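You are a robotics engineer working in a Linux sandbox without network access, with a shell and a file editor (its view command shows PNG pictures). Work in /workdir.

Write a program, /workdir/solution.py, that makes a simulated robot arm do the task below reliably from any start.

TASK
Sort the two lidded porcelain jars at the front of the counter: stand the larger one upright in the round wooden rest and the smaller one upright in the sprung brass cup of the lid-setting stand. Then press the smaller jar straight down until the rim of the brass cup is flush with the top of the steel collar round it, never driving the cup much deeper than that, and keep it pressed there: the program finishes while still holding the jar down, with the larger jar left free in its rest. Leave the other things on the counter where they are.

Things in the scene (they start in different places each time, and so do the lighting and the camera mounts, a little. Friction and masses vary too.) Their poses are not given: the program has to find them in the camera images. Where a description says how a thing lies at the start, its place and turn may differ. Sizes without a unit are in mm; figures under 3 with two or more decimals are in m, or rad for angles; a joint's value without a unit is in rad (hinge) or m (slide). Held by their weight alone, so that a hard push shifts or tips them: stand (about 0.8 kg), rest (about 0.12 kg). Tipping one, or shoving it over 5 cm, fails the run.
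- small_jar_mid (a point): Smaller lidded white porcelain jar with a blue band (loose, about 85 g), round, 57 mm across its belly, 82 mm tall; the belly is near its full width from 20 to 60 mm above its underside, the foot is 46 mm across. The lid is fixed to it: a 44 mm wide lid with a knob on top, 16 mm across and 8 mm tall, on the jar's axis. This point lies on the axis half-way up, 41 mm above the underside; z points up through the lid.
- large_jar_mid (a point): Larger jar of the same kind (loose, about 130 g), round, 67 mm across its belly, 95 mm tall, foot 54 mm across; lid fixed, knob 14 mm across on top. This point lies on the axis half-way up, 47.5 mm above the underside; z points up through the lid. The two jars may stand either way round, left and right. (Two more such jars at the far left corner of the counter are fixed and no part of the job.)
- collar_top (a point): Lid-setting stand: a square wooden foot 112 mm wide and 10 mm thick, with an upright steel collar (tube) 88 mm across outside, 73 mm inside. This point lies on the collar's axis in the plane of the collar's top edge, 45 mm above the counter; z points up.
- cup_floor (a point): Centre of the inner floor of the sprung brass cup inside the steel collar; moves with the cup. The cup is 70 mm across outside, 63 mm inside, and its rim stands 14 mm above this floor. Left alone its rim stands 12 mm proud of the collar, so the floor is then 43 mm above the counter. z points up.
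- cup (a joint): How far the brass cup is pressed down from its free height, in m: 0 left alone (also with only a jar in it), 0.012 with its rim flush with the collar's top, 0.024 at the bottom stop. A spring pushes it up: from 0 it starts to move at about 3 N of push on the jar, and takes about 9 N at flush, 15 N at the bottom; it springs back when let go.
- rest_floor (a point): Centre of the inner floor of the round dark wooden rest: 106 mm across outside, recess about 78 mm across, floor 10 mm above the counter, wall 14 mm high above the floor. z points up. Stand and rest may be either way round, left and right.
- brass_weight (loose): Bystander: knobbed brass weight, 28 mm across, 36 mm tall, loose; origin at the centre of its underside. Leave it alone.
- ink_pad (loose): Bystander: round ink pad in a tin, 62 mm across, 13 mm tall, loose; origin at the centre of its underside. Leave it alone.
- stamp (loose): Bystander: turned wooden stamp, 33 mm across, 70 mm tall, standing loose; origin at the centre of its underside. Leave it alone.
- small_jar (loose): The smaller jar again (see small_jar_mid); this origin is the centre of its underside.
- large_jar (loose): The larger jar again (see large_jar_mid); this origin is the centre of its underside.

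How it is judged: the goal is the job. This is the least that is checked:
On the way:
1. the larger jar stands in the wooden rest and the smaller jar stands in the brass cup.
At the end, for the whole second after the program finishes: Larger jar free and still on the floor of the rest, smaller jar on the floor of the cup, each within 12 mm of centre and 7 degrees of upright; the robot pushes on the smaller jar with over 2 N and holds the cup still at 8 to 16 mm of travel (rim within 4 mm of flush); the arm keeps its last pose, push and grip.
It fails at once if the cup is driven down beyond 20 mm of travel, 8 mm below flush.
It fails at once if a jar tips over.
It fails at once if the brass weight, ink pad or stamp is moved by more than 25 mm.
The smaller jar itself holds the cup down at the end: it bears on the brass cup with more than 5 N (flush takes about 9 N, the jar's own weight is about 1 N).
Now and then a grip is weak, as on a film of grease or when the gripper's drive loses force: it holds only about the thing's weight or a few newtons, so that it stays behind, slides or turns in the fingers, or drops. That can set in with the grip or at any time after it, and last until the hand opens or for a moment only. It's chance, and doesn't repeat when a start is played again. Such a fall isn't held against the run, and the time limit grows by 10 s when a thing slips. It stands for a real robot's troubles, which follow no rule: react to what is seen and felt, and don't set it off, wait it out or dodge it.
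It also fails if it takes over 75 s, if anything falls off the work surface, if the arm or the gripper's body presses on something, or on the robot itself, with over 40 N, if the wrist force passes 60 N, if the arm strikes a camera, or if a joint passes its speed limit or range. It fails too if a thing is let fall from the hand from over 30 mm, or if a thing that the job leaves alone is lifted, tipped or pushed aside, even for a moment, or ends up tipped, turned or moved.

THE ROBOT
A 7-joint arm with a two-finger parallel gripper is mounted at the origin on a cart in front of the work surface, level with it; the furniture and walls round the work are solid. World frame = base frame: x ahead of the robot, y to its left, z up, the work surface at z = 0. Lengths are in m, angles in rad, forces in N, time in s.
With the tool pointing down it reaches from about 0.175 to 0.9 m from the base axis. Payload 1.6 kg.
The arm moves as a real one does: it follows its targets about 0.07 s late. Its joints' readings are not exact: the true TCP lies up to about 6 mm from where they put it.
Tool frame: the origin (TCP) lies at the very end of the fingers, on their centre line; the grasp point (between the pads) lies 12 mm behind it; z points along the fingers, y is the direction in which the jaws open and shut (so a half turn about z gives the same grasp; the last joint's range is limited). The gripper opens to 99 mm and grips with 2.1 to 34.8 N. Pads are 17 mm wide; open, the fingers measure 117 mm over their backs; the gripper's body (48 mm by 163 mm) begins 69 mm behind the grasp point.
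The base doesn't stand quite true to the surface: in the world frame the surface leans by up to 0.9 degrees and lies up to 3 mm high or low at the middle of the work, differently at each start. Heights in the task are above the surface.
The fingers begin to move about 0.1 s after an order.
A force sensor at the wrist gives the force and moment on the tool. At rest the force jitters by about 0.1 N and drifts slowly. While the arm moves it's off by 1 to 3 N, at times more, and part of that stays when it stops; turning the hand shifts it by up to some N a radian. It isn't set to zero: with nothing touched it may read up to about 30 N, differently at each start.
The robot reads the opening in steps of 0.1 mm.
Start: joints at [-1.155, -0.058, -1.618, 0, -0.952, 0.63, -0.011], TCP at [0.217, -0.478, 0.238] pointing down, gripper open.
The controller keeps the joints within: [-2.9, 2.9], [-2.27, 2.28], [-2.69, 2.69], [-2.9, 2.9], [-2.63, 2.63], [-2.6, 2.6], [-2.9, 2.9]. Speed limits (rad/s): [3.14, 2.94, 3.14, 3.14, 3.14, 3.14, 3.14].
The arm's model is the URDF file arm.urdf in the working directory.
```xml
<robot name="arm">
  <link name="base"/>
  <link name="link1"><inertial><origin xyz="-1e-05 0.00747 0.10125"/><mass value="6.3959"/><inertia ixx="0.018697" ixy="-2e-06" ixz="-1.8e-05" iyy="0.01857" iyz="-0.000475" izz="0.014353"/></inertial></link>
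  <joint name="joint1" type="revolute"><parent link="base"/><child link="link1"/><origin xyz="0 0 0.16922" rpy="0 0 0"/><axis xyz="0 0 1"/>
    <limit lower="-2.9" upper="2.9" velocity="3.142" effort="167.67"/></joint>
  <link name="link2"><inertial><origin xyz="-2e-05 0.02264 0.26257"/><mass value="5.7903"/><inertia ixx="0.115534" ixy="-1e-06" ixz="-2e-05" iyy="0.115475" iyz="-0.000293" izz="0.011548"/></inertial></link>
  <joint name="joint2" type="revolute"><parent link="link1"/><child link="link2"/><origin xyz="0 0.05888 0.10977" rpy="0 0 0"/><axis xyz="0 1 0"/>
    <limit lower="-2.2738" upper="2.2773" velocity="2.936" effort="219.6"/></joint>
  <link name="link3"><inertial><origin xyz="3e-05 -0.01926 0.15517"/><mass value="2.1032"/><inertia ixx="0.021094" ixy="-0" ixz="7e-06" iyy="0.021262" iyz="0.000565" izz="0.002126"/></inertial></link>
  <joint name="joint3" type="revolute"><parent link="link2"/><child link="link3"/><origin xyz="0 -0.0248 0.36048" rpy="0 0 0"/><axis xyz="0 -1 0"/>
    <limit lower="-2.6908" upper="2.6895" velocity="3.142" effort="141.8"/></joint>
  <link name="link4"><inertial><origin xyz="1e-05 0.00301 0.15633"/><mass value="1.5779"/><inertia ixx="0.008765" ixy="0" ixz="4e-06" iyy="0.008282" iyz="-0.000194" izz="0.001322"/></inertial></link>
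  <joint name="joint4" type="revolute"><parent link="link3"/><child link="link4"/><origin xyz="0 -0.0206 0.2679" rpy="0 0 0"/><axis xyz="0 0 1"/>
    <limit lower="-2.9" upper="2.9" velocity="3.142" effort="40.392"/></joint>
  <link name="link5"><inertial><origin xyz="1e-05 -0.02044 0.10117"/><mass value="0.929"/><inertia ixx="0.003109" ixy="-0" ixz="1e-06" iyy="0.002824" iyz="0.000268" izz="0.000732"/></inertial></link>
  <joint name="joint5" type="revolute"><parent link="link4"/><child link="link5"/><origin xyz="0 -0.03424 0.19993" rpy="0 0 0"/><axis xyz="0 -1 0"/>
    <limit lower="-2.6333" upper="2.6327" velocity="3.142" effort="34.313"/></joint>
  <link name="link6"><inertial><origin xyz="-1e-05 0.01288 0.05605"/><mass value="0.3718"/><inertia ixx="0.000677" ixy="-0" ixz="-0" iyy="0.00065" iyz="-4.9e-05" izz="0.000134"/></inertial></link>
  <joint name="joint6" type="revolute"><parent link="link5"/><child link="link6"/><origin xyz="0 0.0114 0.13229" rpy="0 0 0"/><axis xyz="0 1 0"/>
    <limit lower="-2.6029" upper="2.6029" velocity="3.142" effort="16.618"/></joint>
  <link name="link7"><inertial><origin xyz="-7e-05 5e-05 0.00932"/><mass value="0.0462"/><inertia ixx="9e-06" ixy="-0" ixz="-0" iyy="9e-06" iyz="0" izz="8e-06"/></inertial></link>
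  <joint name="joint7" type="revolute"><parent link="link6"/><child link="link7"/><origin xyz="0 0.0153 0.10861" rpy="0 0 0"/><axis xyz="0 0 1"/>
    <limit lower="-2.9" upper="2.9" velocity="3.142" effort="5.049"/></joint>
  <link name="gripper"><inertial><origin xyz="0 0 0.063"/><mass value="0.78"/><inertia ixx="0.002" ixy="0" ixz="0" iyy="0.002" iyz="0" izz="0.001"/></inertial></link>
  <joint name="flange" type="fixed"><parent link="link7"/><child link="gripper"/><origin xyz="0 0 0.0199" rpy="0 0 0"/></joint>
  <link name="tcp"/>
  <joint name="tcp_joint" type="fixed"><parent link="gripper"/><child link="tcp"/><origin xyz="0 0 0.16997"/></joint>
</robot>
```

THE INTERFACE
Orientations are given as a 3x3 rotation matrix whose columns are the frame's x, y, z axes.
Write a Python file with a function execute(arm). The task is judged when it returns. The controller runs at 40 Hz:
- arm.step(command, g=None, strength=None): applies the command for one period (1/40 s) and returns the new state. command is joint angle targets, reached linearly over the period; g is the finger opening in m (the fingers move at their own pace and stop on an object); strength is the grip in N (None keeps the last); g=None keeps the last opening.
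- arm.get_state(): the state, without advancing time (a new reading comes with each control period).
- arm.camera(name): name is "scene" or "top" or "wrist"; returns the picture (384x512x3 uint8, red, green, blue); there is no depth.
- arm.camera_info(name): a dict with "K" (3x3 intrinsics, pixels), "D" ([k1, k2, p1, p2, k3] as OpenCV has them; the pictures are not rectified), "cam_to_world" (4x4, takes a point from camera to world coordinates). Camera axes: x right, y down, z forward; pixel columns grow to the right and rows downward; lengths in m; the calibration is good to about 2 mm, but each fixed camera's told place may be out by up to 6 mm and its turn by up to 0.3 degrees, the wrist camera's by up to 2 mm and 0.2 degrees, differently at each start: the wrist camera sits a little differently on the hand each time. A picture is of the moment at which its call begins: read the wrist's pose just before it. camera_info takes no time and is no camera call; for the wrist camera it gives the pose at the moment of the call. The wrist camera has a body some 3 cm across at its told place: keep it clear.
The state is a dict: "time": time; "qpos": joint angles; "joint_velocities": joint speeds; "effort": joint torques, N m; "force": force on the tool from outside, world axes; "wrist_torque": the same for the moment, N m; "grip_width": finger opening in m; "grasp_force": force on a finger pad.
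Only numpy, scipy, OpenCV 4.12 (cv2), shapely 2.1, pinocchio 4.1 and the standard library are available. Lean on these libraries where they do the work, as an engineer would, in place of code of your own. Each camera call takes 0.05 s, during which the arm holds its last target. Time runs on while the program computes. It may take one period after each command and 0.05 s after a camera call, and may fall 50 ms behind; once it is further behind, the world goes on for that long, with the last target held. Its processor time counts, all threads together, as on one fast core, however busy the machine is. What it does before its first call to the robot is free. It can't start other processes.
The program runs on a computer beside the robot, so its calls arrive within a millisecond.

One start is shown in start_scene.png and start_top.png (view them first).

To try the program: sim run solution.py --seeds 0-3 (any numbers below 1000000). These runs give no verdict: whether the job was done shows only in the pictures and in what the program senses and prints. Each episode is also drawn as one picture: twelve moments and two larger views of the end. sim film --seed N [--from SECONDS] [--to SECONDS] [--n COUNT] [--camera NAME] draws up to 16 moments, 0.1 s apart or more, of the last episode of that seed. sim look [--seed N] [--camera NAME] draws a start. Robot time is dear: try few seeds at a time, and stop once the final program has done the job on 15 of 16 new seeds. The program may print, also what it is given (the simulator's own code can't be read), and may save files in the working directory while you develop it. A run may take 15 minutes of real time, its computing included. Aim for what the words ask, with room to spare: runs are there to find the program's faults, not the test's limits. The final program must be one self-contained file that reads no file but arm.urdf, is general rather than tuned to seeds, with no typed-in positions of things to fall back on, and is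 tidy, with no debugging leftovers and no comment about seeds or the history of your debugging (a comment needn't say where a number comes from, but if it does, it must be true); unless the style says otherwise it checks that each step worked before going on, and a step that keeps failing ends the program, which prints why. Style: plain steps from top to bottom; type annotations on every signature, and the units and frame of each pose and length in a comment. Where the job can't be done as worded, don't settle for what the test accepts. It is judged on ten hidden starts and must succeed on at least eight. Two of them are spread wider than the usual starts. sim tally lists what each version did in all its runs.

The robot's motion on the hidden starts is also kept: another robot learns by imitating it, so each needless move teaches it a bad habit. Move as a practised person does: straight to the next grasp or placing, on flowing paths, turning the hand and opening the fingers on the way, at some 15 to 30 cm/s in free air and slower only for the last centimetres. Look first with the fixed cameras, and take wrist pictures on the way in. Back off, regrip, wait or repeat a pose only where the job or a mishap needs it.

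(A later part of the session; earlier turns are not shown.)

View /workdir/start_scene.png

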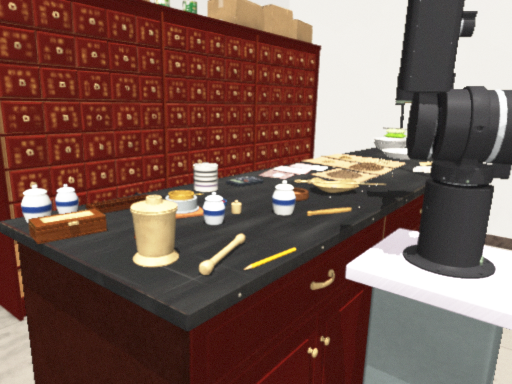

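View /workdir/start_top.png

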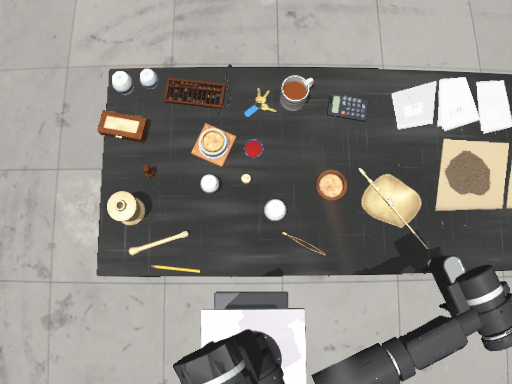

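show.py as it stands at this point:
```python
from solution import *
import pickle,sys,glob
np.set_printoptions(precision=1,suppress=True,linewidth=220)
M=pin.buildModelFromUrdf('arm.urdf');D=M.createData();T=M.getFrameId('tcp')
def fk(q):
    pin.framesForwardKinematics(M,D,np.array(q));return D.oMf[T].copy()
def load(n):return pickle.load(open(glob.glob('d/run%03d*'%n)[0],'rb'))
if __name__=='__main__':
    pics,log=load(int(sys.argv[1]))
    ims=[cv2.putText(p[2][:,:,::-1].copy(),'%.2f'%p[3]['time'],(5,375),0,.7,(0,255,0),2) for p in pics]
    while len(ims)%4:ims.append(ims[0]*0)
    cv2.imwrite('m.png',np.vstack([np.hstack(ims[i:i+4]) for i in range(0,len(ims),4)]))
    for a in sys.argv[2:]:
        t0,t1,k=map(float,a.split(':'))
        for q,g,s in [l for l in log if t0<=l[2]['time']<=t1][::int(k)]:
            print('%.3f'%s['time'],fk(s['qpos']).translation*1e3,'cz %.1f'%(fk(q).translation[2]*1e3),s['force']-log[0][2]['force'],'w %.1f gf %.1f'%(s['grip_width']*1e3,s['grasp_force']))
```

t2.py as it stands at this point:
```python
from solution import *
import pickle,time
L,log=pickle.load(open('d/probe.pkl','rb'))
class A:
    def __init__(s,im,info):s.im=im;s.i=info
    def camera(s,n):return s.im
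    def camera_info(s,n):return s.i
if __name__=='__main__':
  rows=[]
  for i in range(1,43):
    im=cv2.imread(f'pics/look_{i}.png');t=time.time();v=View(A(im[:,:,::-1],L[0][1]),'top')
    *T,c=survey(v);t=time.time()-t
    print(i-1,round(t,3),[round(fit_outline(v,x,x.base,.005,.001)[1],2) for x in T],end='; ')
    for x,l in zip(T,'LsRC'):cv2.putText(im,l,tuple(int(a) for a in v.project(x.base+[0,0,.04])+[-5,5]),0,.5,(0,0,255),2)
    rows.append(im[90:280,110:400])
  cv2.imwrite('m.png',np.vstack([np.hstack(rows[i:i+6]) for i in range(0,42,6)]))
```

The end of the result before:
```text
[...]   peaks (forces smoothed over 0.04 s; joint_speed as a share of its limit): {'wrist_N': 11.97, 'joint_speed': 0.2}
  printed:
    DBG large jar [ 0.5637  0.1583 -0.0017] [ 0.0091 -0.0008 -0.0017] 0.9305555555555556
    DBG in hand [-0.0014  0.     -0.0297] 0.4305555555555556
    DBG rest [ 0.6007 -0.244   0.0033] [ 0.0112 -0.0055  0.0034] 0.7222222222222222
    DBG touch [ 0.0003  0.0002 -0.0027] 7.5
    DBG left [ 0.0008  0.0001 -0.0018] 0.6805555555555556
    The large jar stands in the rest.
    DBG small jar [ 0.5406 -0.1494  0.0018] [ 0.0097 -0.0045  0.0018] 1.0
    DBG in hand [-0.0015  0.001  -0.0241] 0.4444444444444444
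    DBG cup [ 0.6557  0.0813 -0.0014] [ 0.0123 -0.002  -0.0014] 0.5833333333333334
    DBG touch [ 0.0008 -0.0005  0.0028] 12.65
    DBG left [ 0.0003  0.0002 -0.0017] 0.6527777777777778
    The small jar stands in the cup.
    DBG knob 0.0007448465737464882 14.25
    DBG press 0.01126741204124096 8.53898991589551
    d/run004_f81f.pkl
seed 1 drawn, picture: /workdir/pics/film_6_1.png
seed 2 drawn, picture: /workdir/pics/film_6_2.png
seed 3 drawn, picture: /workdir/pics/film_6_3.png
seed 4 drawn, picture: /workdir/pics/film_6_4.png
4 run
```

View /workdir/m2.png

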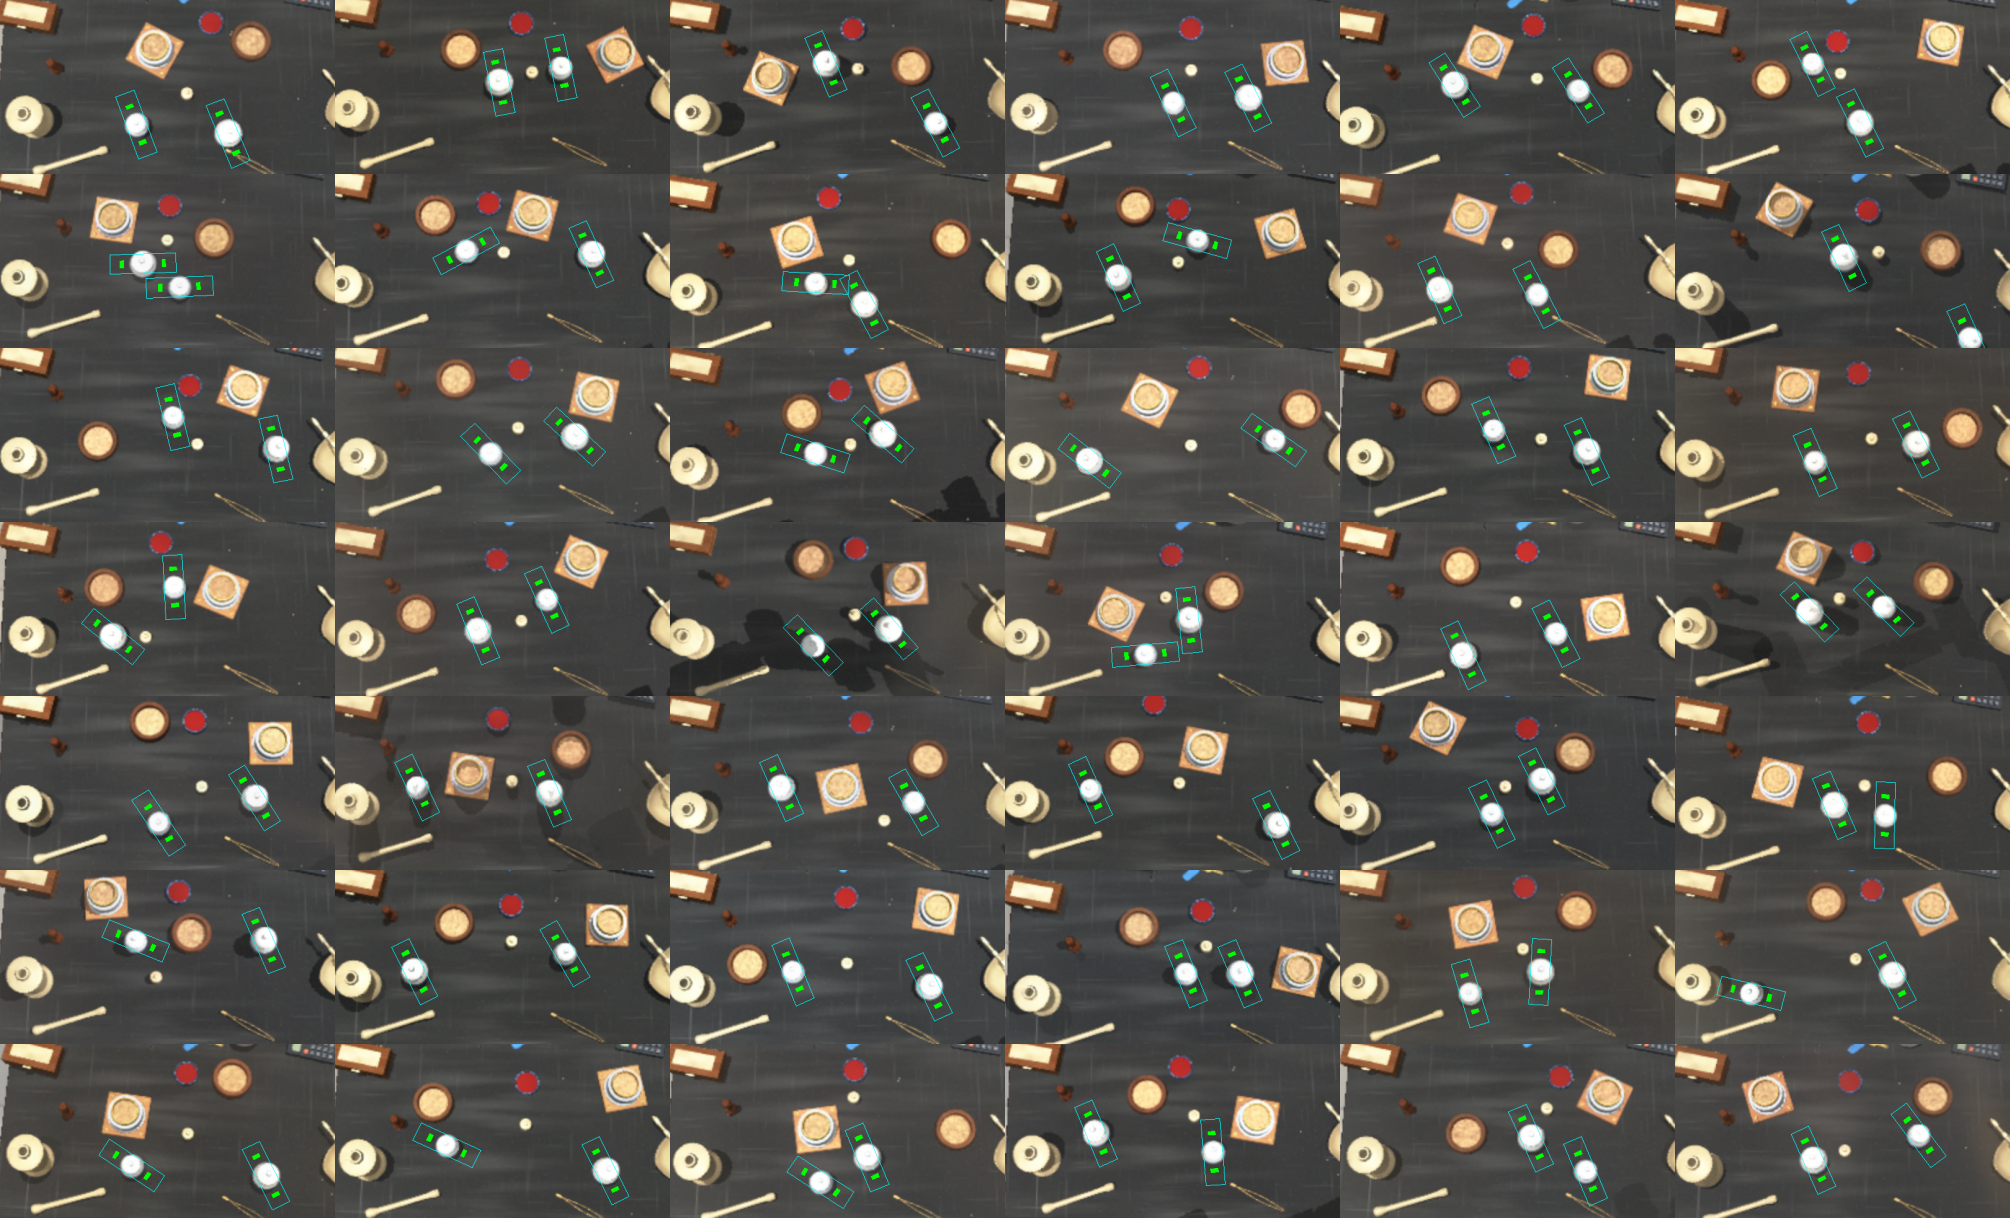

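```bash
cd /workdir; python3 show.py 3 2:3.4:2 4.9:7.2:2 11:15:2; python3 - <<'E'
from t2 import *
# mortar height from the scene camera
v=View(A(L[1][2],L[1][1]),'scene');t=View(A(L[0][2],L[0][1]),'top')
im=cv2.resize(L[1][2][:,:,::-1],None,fx=4,fy=4,interpolation=cv2.INTER_CUBIC)
print(t.project(np.array([[.455,.375,.1],[.455,.375,0]])))
for z in (0,.05,.08,.1,.12):
    p=v.project(np.array([.455,.375,z]))*4+1.5;cv2.circle(im,tuple(p.astype(int)),4,(0,0,255),-1)
cv2.imwrite('m2.png',im[600:1200,300:1000])
E
```

View /workdir/m.png

View /workdir/m2.png

```text
2.000 [ 464.1 -110.1  162.5] cz 159.3 [-1.4  1.  -0.3] w 99.1 gf 0.0
2.050 [471.6 -99.2 160.2] cz 157.0 [ 0.4 -0.7  0.2] w 99.1 gf 0.0
2.100 [479.2 -88.2 157.9] cz 154.7 [ 0.7  0.1 -0.7] w 99.1 gf 0.0
2.150 [486.7 -77.2 155.6] cz 152.4 [-0.2 -0.2 -0.4] w 99.1 gf 0.0
2.200 [494.1 -66.2 153.3] cz 150.1 [-0.1  1.2 -0.9] w 99.1 gf 0.0
2.250 [501.5 -55.2 151. ] cz 147.8 [-0.9 -0.7  0.3] w 99.1 gf 0.0
2.300 [508.9 -44.2 148.7] cz 145.5 [ 1.3 -0.1 -0.1] w 99.1 gf 0.0
2.350 [516.3 -33.2 146.4] cz 143.2 [0.2 0.8 0.2] w 99.1 gf 0.0
2.400 [523.8 -22.2 144.1] cz 140.9 [-1.4  0.5  0.2] w 99.1 gf 0.0
2.450 [531.2 -11.2 141.8] cz 138.7 [-0.6 -0.3 -0.2] w 99.1 gf 0.0
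2.500 [538.6  -0.2 139.5] cz 136.4 [ 0.  -0.3 -0. ] w 99.1 gf 0.0
2.550 [546.1  10.8 137.2] cz 134.1 [-0.9 -0.5  0.8] w 97.6 gf 0.0
2.600 [553.5  21.8 134.9] cz 131.9 [0.4 0.2 0.3] w 95.7 gf 0.0
2.650 [560.8  32.6 132.7] cz 129.8 [ 0.2  0.5 -0.8] w 95.0 gf 0.0
2.700 [567.6  42.6 130.4] cz 127.8 [-0.2  0.1 -0.3] w 94.7 gf 0.0
2.750 [573.6  51.4 128.1] cz 123.9 [ 0.1  1.  -1.1] w 94.6 gf 0.0
2.850 [582.1  63.5 122.4] cz 117.8 [-0.2  0.5  0.2] w 94.6 gf 0.0
2.900 [583.9  66.2 118.7] cz 112.2 [-0.5  1.2  0.1] w 94.6 gf 0.0
2.950 [585.5  67.6 114. ] cz 105.5 [0.2 0.1 0.8] w 94.6 gf 0.0
3.000 [586.2  67.7 108.1] cz 97.8 [ 0.8 -0.1  0.8] w 94.6 gf 0.0
3.050 [585.8  67.3 100.9] cz 89.4 [ 0.4 -0.9  0.7] w 94.6 gf 0.0
3.100 [584.9  66.4  92.5] cz 80.7 [ 0.4  0.5 -0.2] w 94.6 gf 0.0
3.150 [584.   65.5  83.6] cz 71.8 [ 0.6 -0.4  0.7] w 94.6 gf 0.0
3.200 [583.5  64.9  74.4] cz 63.0 [-0.6 -0.6  0.5] w 94.6 gf 0.0
3.250 [583.3  64.7  65.2] cz 54.7 [-0.6 -0.2  0.1] w 94.6 gf 0.0
3.300 [583.3  64.6  56.2] cz 47.4 [ 0.5 -1.1  0.1] w 94.6 gf 0.0
3.350 [583.1  64.6  48.1] cz 41.5 [ 0.8 -0.7  0.4] w 94.6 gf 0.0
3.400 [582.9  64.6  41.2] cz 37.2 [ 0.1 -0.1 -0.2] w 94.6 gf 0.0
4.900 [581.1 -66.6 122.1] cz 121.0 [ 0.  -0.2 -1.3] w 65.6 gf 18.0
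4.950 [581.  -80.1 122.1] cz 121.0 [ 0.   0.1 -1.9] w 65.6 gf 18.0
5.000 [580.8 -93.6 122.2] cz 121.0 [-0.8 -0.6 -3.6] w 65.6 gf 18.0
5.050 [ 580.6 -106.8  122.2] cz 121.0 [-0.9  0.1 -1.8] w 65.6 gf 18.0
5.100 [ 580.3 -119.3  122.2] cz 121.0 [ 1.2 -1.3 -2.6] w 65.6 gf 18.0
5.150 [ 580.1 -130.3  122. ] cz 120.8 [-0.6 -1.5 -1.7] w 65.6 gf 18.0
5.250 [ 580.1 -146.3  121. ] cz 118.1 [ 0.6 -1.4 -0.8] w 65.6 gf 18.0
5.300 [ 580.1 -149.5  119.6] cz 115.0 [-0.2 -0.1 -1.4] w 65.6 gf 18.0
5.350 [ 580.5 -151.4  117.2] cz 110.6 [ 0.1 -0.2 -0.9] w 65.6 gf 18.0
5.400 [ 581.1 -152.1  113.5] cz 105.0 [-0.2  0.8 -0.5] w 65.6 gf 18.0
5.450 [ 581.3 -152.3  108.2] cz 98.3 [-0.1 -0.1 -0.6] w 65.6 gf 18.0
5.500 [ 581.1 -152.7  101.4] cz 90.9 [-1.2  0.2 -0.8] w 65.6 gf 18.0
5.550 [ 580.7 -153.6   93.5] cz 83.3 [-0.7  0.4 -0.7] w 65.6 gf 18.0
5.600 [ 580.3 -154.6   85.2] cz 75.8 [-0.3  1.1 -0.5] w 65.6 gf 18.0
5.650 [ 579.8 -155.2   76.8] cz 68.7 [-0.2  0.3 -1.7] w 65.6 gf 18.0
5.700 [ 579.4 -155.4   69. ] cz 62.4 [ 0.6  0.  -1.4] w 65.6 gf 18.0
5.750 [ 579.2 -155.3   62. ] cz 57.1 [ 0.7 -0.4 -1.5] w 65.6 gf 18.0
5.800 [ 579.1 -155.3   56.2] cz 52.8 [ 0.4  0.1 -1.8] w 65.6 gf 18.0
5.850 [ 579.1 -155.3   51.8] cz 49.5 [-0.3 -0.5 -1.4] w 65.6 gf 18.0
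5.900 [ 579.3 -155.4   48.5] cz 47.2 [ 0.4 -0.6 -1.3] w 65.6 gf 18.0
5.950 [ 579.6 -155.5   46.5] cz 45.6 [-0.2  0.  -1.6] w 65.6 gf 18.0
6.000 [ 579.9 -155.6   45.2] cz 44.5 [ 0.  -0.1 -1.4] w 65.6 gf 18.0
6.050 [ 580.3 -155.8   44.6] cz 43.5 [-0.3  0.2 -0.8] w 65.6 gf 18.0
6.100 [ 580.6 -155.9   44.1] cz 42.5 [-0.   0.2 -1.1] w 65.6 gf 18.0
6.150 [ 580.9 -156.    43.6] cz 41.5 [ 0.1  0.4 -1. ] w 65.6 gf 18.0
6.200 [ 580.9 -156.    42.8] cz 40.5 [ 0.4  0.3 -1.1] w 65.6 gf 18.0
6.250 [ 580.9 -156.    41.7] cz 39.5 [ 0.1 -0.4 -0.9] w 65.6 gf 18.0
6.300 [ 580.7 -156.    40.5] cz 38.5 [ 0.6 -0.1 -1.2] w 65.6 gf 18.0
6.350 [ 580.7 -155.9   40. ] cz 37.5 [-2.5  2.  20.8] w 65.6 gf 18.0
6.400 [ 580.9 -156.    40.1] cz 40.0 [-1.6 -0.1  7.2] w 65.6 gf 18.0
6.450 [ 581.1 -156.1   40.3] cz 40.0 [ 0.4 -0.1 -0.8] w 65.6 gf 18.0
6.500 [ 581.1 -156.1   40.3] cz 40.0 [ 0.1 -0.2 -0.1] w 71.4 gf 0.0
6.550 [ 581.  -156.    40.3] cz 40.0 [ 0.3 -0.1 -0. ] w 81.3 gf 0.0
6.600 [ 580.9 -156.    40.2] cz 40.4 [-0.  -0.3 -0.1] w 86.1 gf 0.0
6.650 [ 580.6 -155.9   40.2] cz 42.0 [ 0.1 -0.3 -0.4] w 87.8 gf 0.0
6.700 [ 580.  -155.7   40.6] cz 45.4 [ 0.5  0.2 -0.9] w 88.3 gf 0.0
6.750 [ 578.9 -155.4   42.5] cz 51.0 [ 0.8  0.4 -0.9] w 88.5 gf 0.0
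6.800 [ 578.3 -155.3   46.8] cz 58.8 [ 1.3  0.7 -1.2] w 88.6 gf 0.0
6.850 [ 578.2 -155.2   54. ] cz 68.7 [ 0.7  0.1 -0.6] w 88.6 gf 0.0
6.900 [ 578.6 -155.3   64. ] cz 79.4 [-0.2 -0.2  0. ] w 88.6 gf 0.0
6.950 [ 579.5 -155.6   75.9] cz 89.8 [0.5 0.1 0.1] w 88.6 gf 0.0
7.050 [ 582.1 -156.3  100.4] cz 105.0 [0.2 1.  1.7] w 88.6 gf 0.0
7.100 [ 583.4 -156.7  108.1] cz 109.3 [0.8 0.2 1.5] w 88.6 gf 0.0
7.150 [ 582.7 -156.5  113. ] cz 111.8 [1.  0.  1.4] w 88.6 gf 0.0
7.200 [ 582.1 -156.3  115.1] cz 113.4 [ 0.3 -0.1  0.7] w 88.6 gf 0.0
11.000 [515.5  76.8 116.4] cz 115.0 [ 0.1 -0.2 -0.9] w 56.2 gf 18.0
11.050 [519.7  89.7 116.4] cz 115.0 [-0.2  0.5  0.9] w 56.2 gf 18.0
11.100 [523.8 102.5 116.4] cz 115.0 [-1.7 -0.1 -0.6] w 56.2 gf 18.0
11.150 [527.9 115.4 116.4] cz 115.0 [-0.5  0.5 -0.6] w 56.2 gf 18.0
11.200 [532.  128.2 116.4] cz 115.0 [0.4 0.2 0.3] w 56.2 gf 18.0
11.250 [536.1 141.1 116.4] cz 115.0 [-0.8 -0.4 -0.8] w 56.2 gf 18.0
11.300 [540.2 153.9 116.4] cz 115.0 [-0.7  0.  -0.2] w 56.2 gf 18.0
11.350 [544.4 166.6 116.4] cz 115.0 [-1.1 -0.4 -1.6] w 56.2 gf 18.0
11.400 [548.3 178.8 116.3] cz 115.0 [ 0.1 -0.6  0.2] w 56.2 gf 18.0
11.450 [551.9 189.7 116.1] cz 114.9 [0.7 0.8 0.3] w 56.2 gf 18.0
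11.550 [557.5 206.3 115. ] cz 112.9 [ 0.9  1.6 -0.1] w 56.2 gf 18.0
11.600 [558.7 209.9 113.6] cz 110.3 [ 0.1  0.2 -0.6] w 56.2 gf 18.0
11.650 [559.2 212.1 111.5] cz 106.5 [ 0.1  0.3 -0.5] w 56.2 gf 18.0
11.700 [559.8 212.9 108.4] cz 101.5 [ 0.2  0.8 -0.2] w 56.2 gf 18.0
11.750 [560.3 212.8 104.3] cz 95.8 [0.7 0.6 0.2] w 56.2 gf 18.0
11.800 [560.5 212.2  98.9] cz 90.1 [-0.5  0.   0.3] w 56.2 gf 18.0
11.850 [560.4 211.2  92.8] cz 84.9 [ 0.7 -1.1  0.1] w 56.2 gf 18.0
11.900 [560.3 210.4  86.6] cz 80.6 [-0.1 -0.3 -0.1] w 56.2 gf 18.0
11.950 [560.  209.9  81.2] cz 77.4 [ 0.4 -0.1  0.3] w 56.2 gf 18.0
12.000 [559.9 209.7  77. ] cz 75.0 [-0.  -0.3 -0.5] w 56.2 gf 18.0
12.050 [559.9 209.7  74.1] cz 73.4 [ 0.2 -0.1 -0.9] w 56.2 gf 18.0
12.100 [560.3 209.8  72.8] cz 72.2 [-0.7 -0.3  2.8] w 56.2 gf 18.0
12.150 [560.8 210.   72.4] cz 72.8 [-0.3 -0.1  3.1] w 56.2 gf 18.0
12.200 [561.  210.   72.5] cz 72.8 [-0.6 -0.4  3.3] w 56.2 gf 18.0
12.250 [561.2 210.1  72.7] cz 72.8 [ 0.5 -0.1 -0. ] w 62.0 gf 0.0
12.300 [561.3 210.1  72.8] cz 72.8 [ 0.1 -0.   0.1] w 71.7 gf 0.0
12.350 [561.3 210.1  72.8] cz 73.2 [ 0.2 -0.1 -0. ] w 76.0 gf 0.0
12.400 [561.3 210.1  72.9] cz 74.6 [ 0.2  0.1 -0. ] w 77.6 gf 0.0
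12.450 [561.2 210.1  73.6] cz 77.5 [ 0.4 -0.  -0.4] w 78.1 gf 0.0
12.500 [560.6 209.9  75.5] cz 82.4 [ 0.3 -0.9 -0.8] w 78.3 gf 0.0
12.550 [560.1 209.7  79.5] cz 89.4 [ 0.4 -0.8 -1.2] w 78.4 gf 0.0
12.600 [560.  209.7  85.8] cz 98.0 [-0.5 -0.6 -1.2] w 78.4 gf 0.0
12.650 [560.2 209.7  94.4] cz 107.5 [ 0.2 -0.4  0.2] w 78.4 gf 0.0
12.700 [560.8 209.9 104.8] cz 116.7 [ 0.4 -0.9  0.7] w 78.4 gf 0.0
12.800 [562.8 210.7 126.1] cz 130.1 [0.5 1.  2.1] w 78.4 gf 0.0
12.850 [563.8 211.1 132.7] cz 133.8 [0.6 1.6 1.5] w 78.4 gf 0.0
12.900 [563.1 210.9 136.9] cz 135.8 [-0.3  0.4  0.6] w 78.4 gf 0.0
12.950 [562.7 210.8 138.7] cz 136.5 [ 0.3 -0.4  0.7] w 72.6 gf 0.0
13.000 [562.1 210.7 138.7] cz 136.6 [ 0.1 -0.2 -0.1] w 61.8 gf 0.0
13.050 [561.6 210.6 138. ] cz 136.6 [0.3 0.2 0.1] w 49.3 gf 0.0
13.100 [561.  210.7 137.1] cz 136.6 [ 0.5  0.2 -0. ] w 36.1 gf 0.0
13.150 [560.4 210.8 136.3] cz 136.6 [ 0.5 -0.1  0.1] w 22.8 gf 0.0
13.200 [559.9 211.  135.9] cz 136.5 [ 0.2 -0.2 -0.1] w 9.8 gf 0.0
13.250 [559.5 211.3 135.6] cz 136.2 [0.1 0.3 0.2] w 3.4 gf 0.0
13.300 [559.2 211.6 135.4] cz 135.7 [-0.1  0.3  0.2] w 1.1 gf 0.0
13.350 [559.  211.8 135.1] cz 135.0 [ 0.2  0.  -0.2] w 0.4 gf 0.0
13.400 [558.8 212.  134.6] cz 134.1 [ 0.2 -0.1  0.1] w 0.4 gf 0.0
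13.450 [558.6 212.1 134. ] cz 133.1 [-0.2 -0.2  0.1] w 0.4 gf 0.0
13.500 [558.7 212.1 133.4] cz 132.1 [ 0.2 -0.1  0.2] w 0.4 gf 0.0
13.550 [558.8 212.2 132.5] cz 131.1 [-0.1  0.   0. ] w 0.4 gf 0.0
13.600 [558.9 212.2 131.5] cz 130.1 [-0.2 -0.5  0.1] w 0.4 gf 0.0
13.650 [558.9 212.2 130.4] cz 129.1 [ 0.3 -0.2  0.4] w 0.4 gf 0.0
13.700 [558.9 212.3 129.3] cz 128.1 [ 0.2 -0.3 -0. ] w 0.4 gf 0.0
13.750 [559.  212.3 128.3] cz 127.1 [ 0.2 -0.2 -0.2] w 0.4 gf 0.0
13.800 [559.  212.3 127.4] cz 126.1 [-0.3 -0.3  3.4] w 0.4 gf 1.6
13.850 [559.2 212.3 126.6] cz 125.1 [-0.3 -0.5  3.5] w 0.4 gf 1.7
13.900 [559.3 212.4 125.9] cz 124.1 [-0.3 -0.2  4.3] w 0.4 gf 1.9
13.950 [559.4 212.4 125. ] cz 123.1 [-0.7 -0.2  4.5] w 0.4 gf 2.1
14.000 [559.4 212.4 124. ] cz 122.1 [-0.9 -0.5  5. ] w 0.4 gf 2.4
14.050 [559.3 212.4 123. ] cz 121.1 [-0.7 -0.2  5.7] w 0.4 gf 2.6
14.100 [559.3 212.4 122. ] cz 120.1 [-0.4 -0.4  6. ] w 0.4 gf 2.9
14.150 [559.4 212.4 121. ] cz 119.1 [-0.7 -0.3  6.6] w 0.4 gf 3.1
14.200 [559.4 212.4 120.1] cz 118.1 [-1.1 -0.5  7. ] w 0.4 gf 3.3
14.250 [559.4 212.4 119.2] cz 117.1 [-1.1 -0.2  7.3] w 0.4 gf 3.5
14.300 [559.5 212.5 118.3] cz 116.2 [-0.9  0.   7.6] w 0.4 gf 3.7
14.350 [559.5 212.5 117.5] cz 115.5 [-1.3 -0.3  8. ] w 0.4 gf 3.9
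14.400 [559.5 212.5 116.7] cz 115.1 [-1.1 -0.5  8.1] w 0.4 gf 4.0
14.450 [559.5 212.5 116.2] cz 114.9 [-1.3 -0.2  8.6] w 0.4 gf 4.1
14.500 [559.5 212.5 116. ] cz 114.9 [-1.3 -0.4  8.6] w 0.4 gf 4.2
14.550 [559.5 212.5 115.9] cz 114.9 [-1.4 -0.2  8.6] w 0.4 gf 4.2
14.600 [559.5 212.5 115.9] cz 114.9 [-1.3 -0.2  8.7] w 0.4 gf 4.2
14.650 [559.5 212.5 115.9] cz 114.9 [-1.3 -0.3  8.7] w 0.4 gf 4.2
14.700 [559.5 212.5 115.9] cz 114.9 [-1.3 -0.2  8.7] w 0.4 gf 4.2
14.750 [559.5 212.5 115.9] cz 114.9 [-1.2 -0.3  8.7] w 0.4 gf 4.2
14.800 [559.6 212.5 115.9] cz 114.9 [-1.4 -0.3  8.7] w 0.4 gf 4.2
14.850 [559.6 212.5 115.9] cz 114.9 [-1.4 -0.3  8.7] w 0.4 gf 4.2
14.900 [559.6 212.5 115.9] cz 114.9 [-1.3 -0.2  8.8] w 0.4 gf 4.2
14.950 [559.6 212.5 115.9] cz 114.9 [-1.3 -0.2  8.7] w 0.4 gf 4.2
15.000 [559.6 212.5 115.9] cz 114.9 [-1.3 -0.2  8.7] w 0.4 gf 4.2
[[133.72582611 214.45250631]
 [142.56808413 218.64674203]]
```

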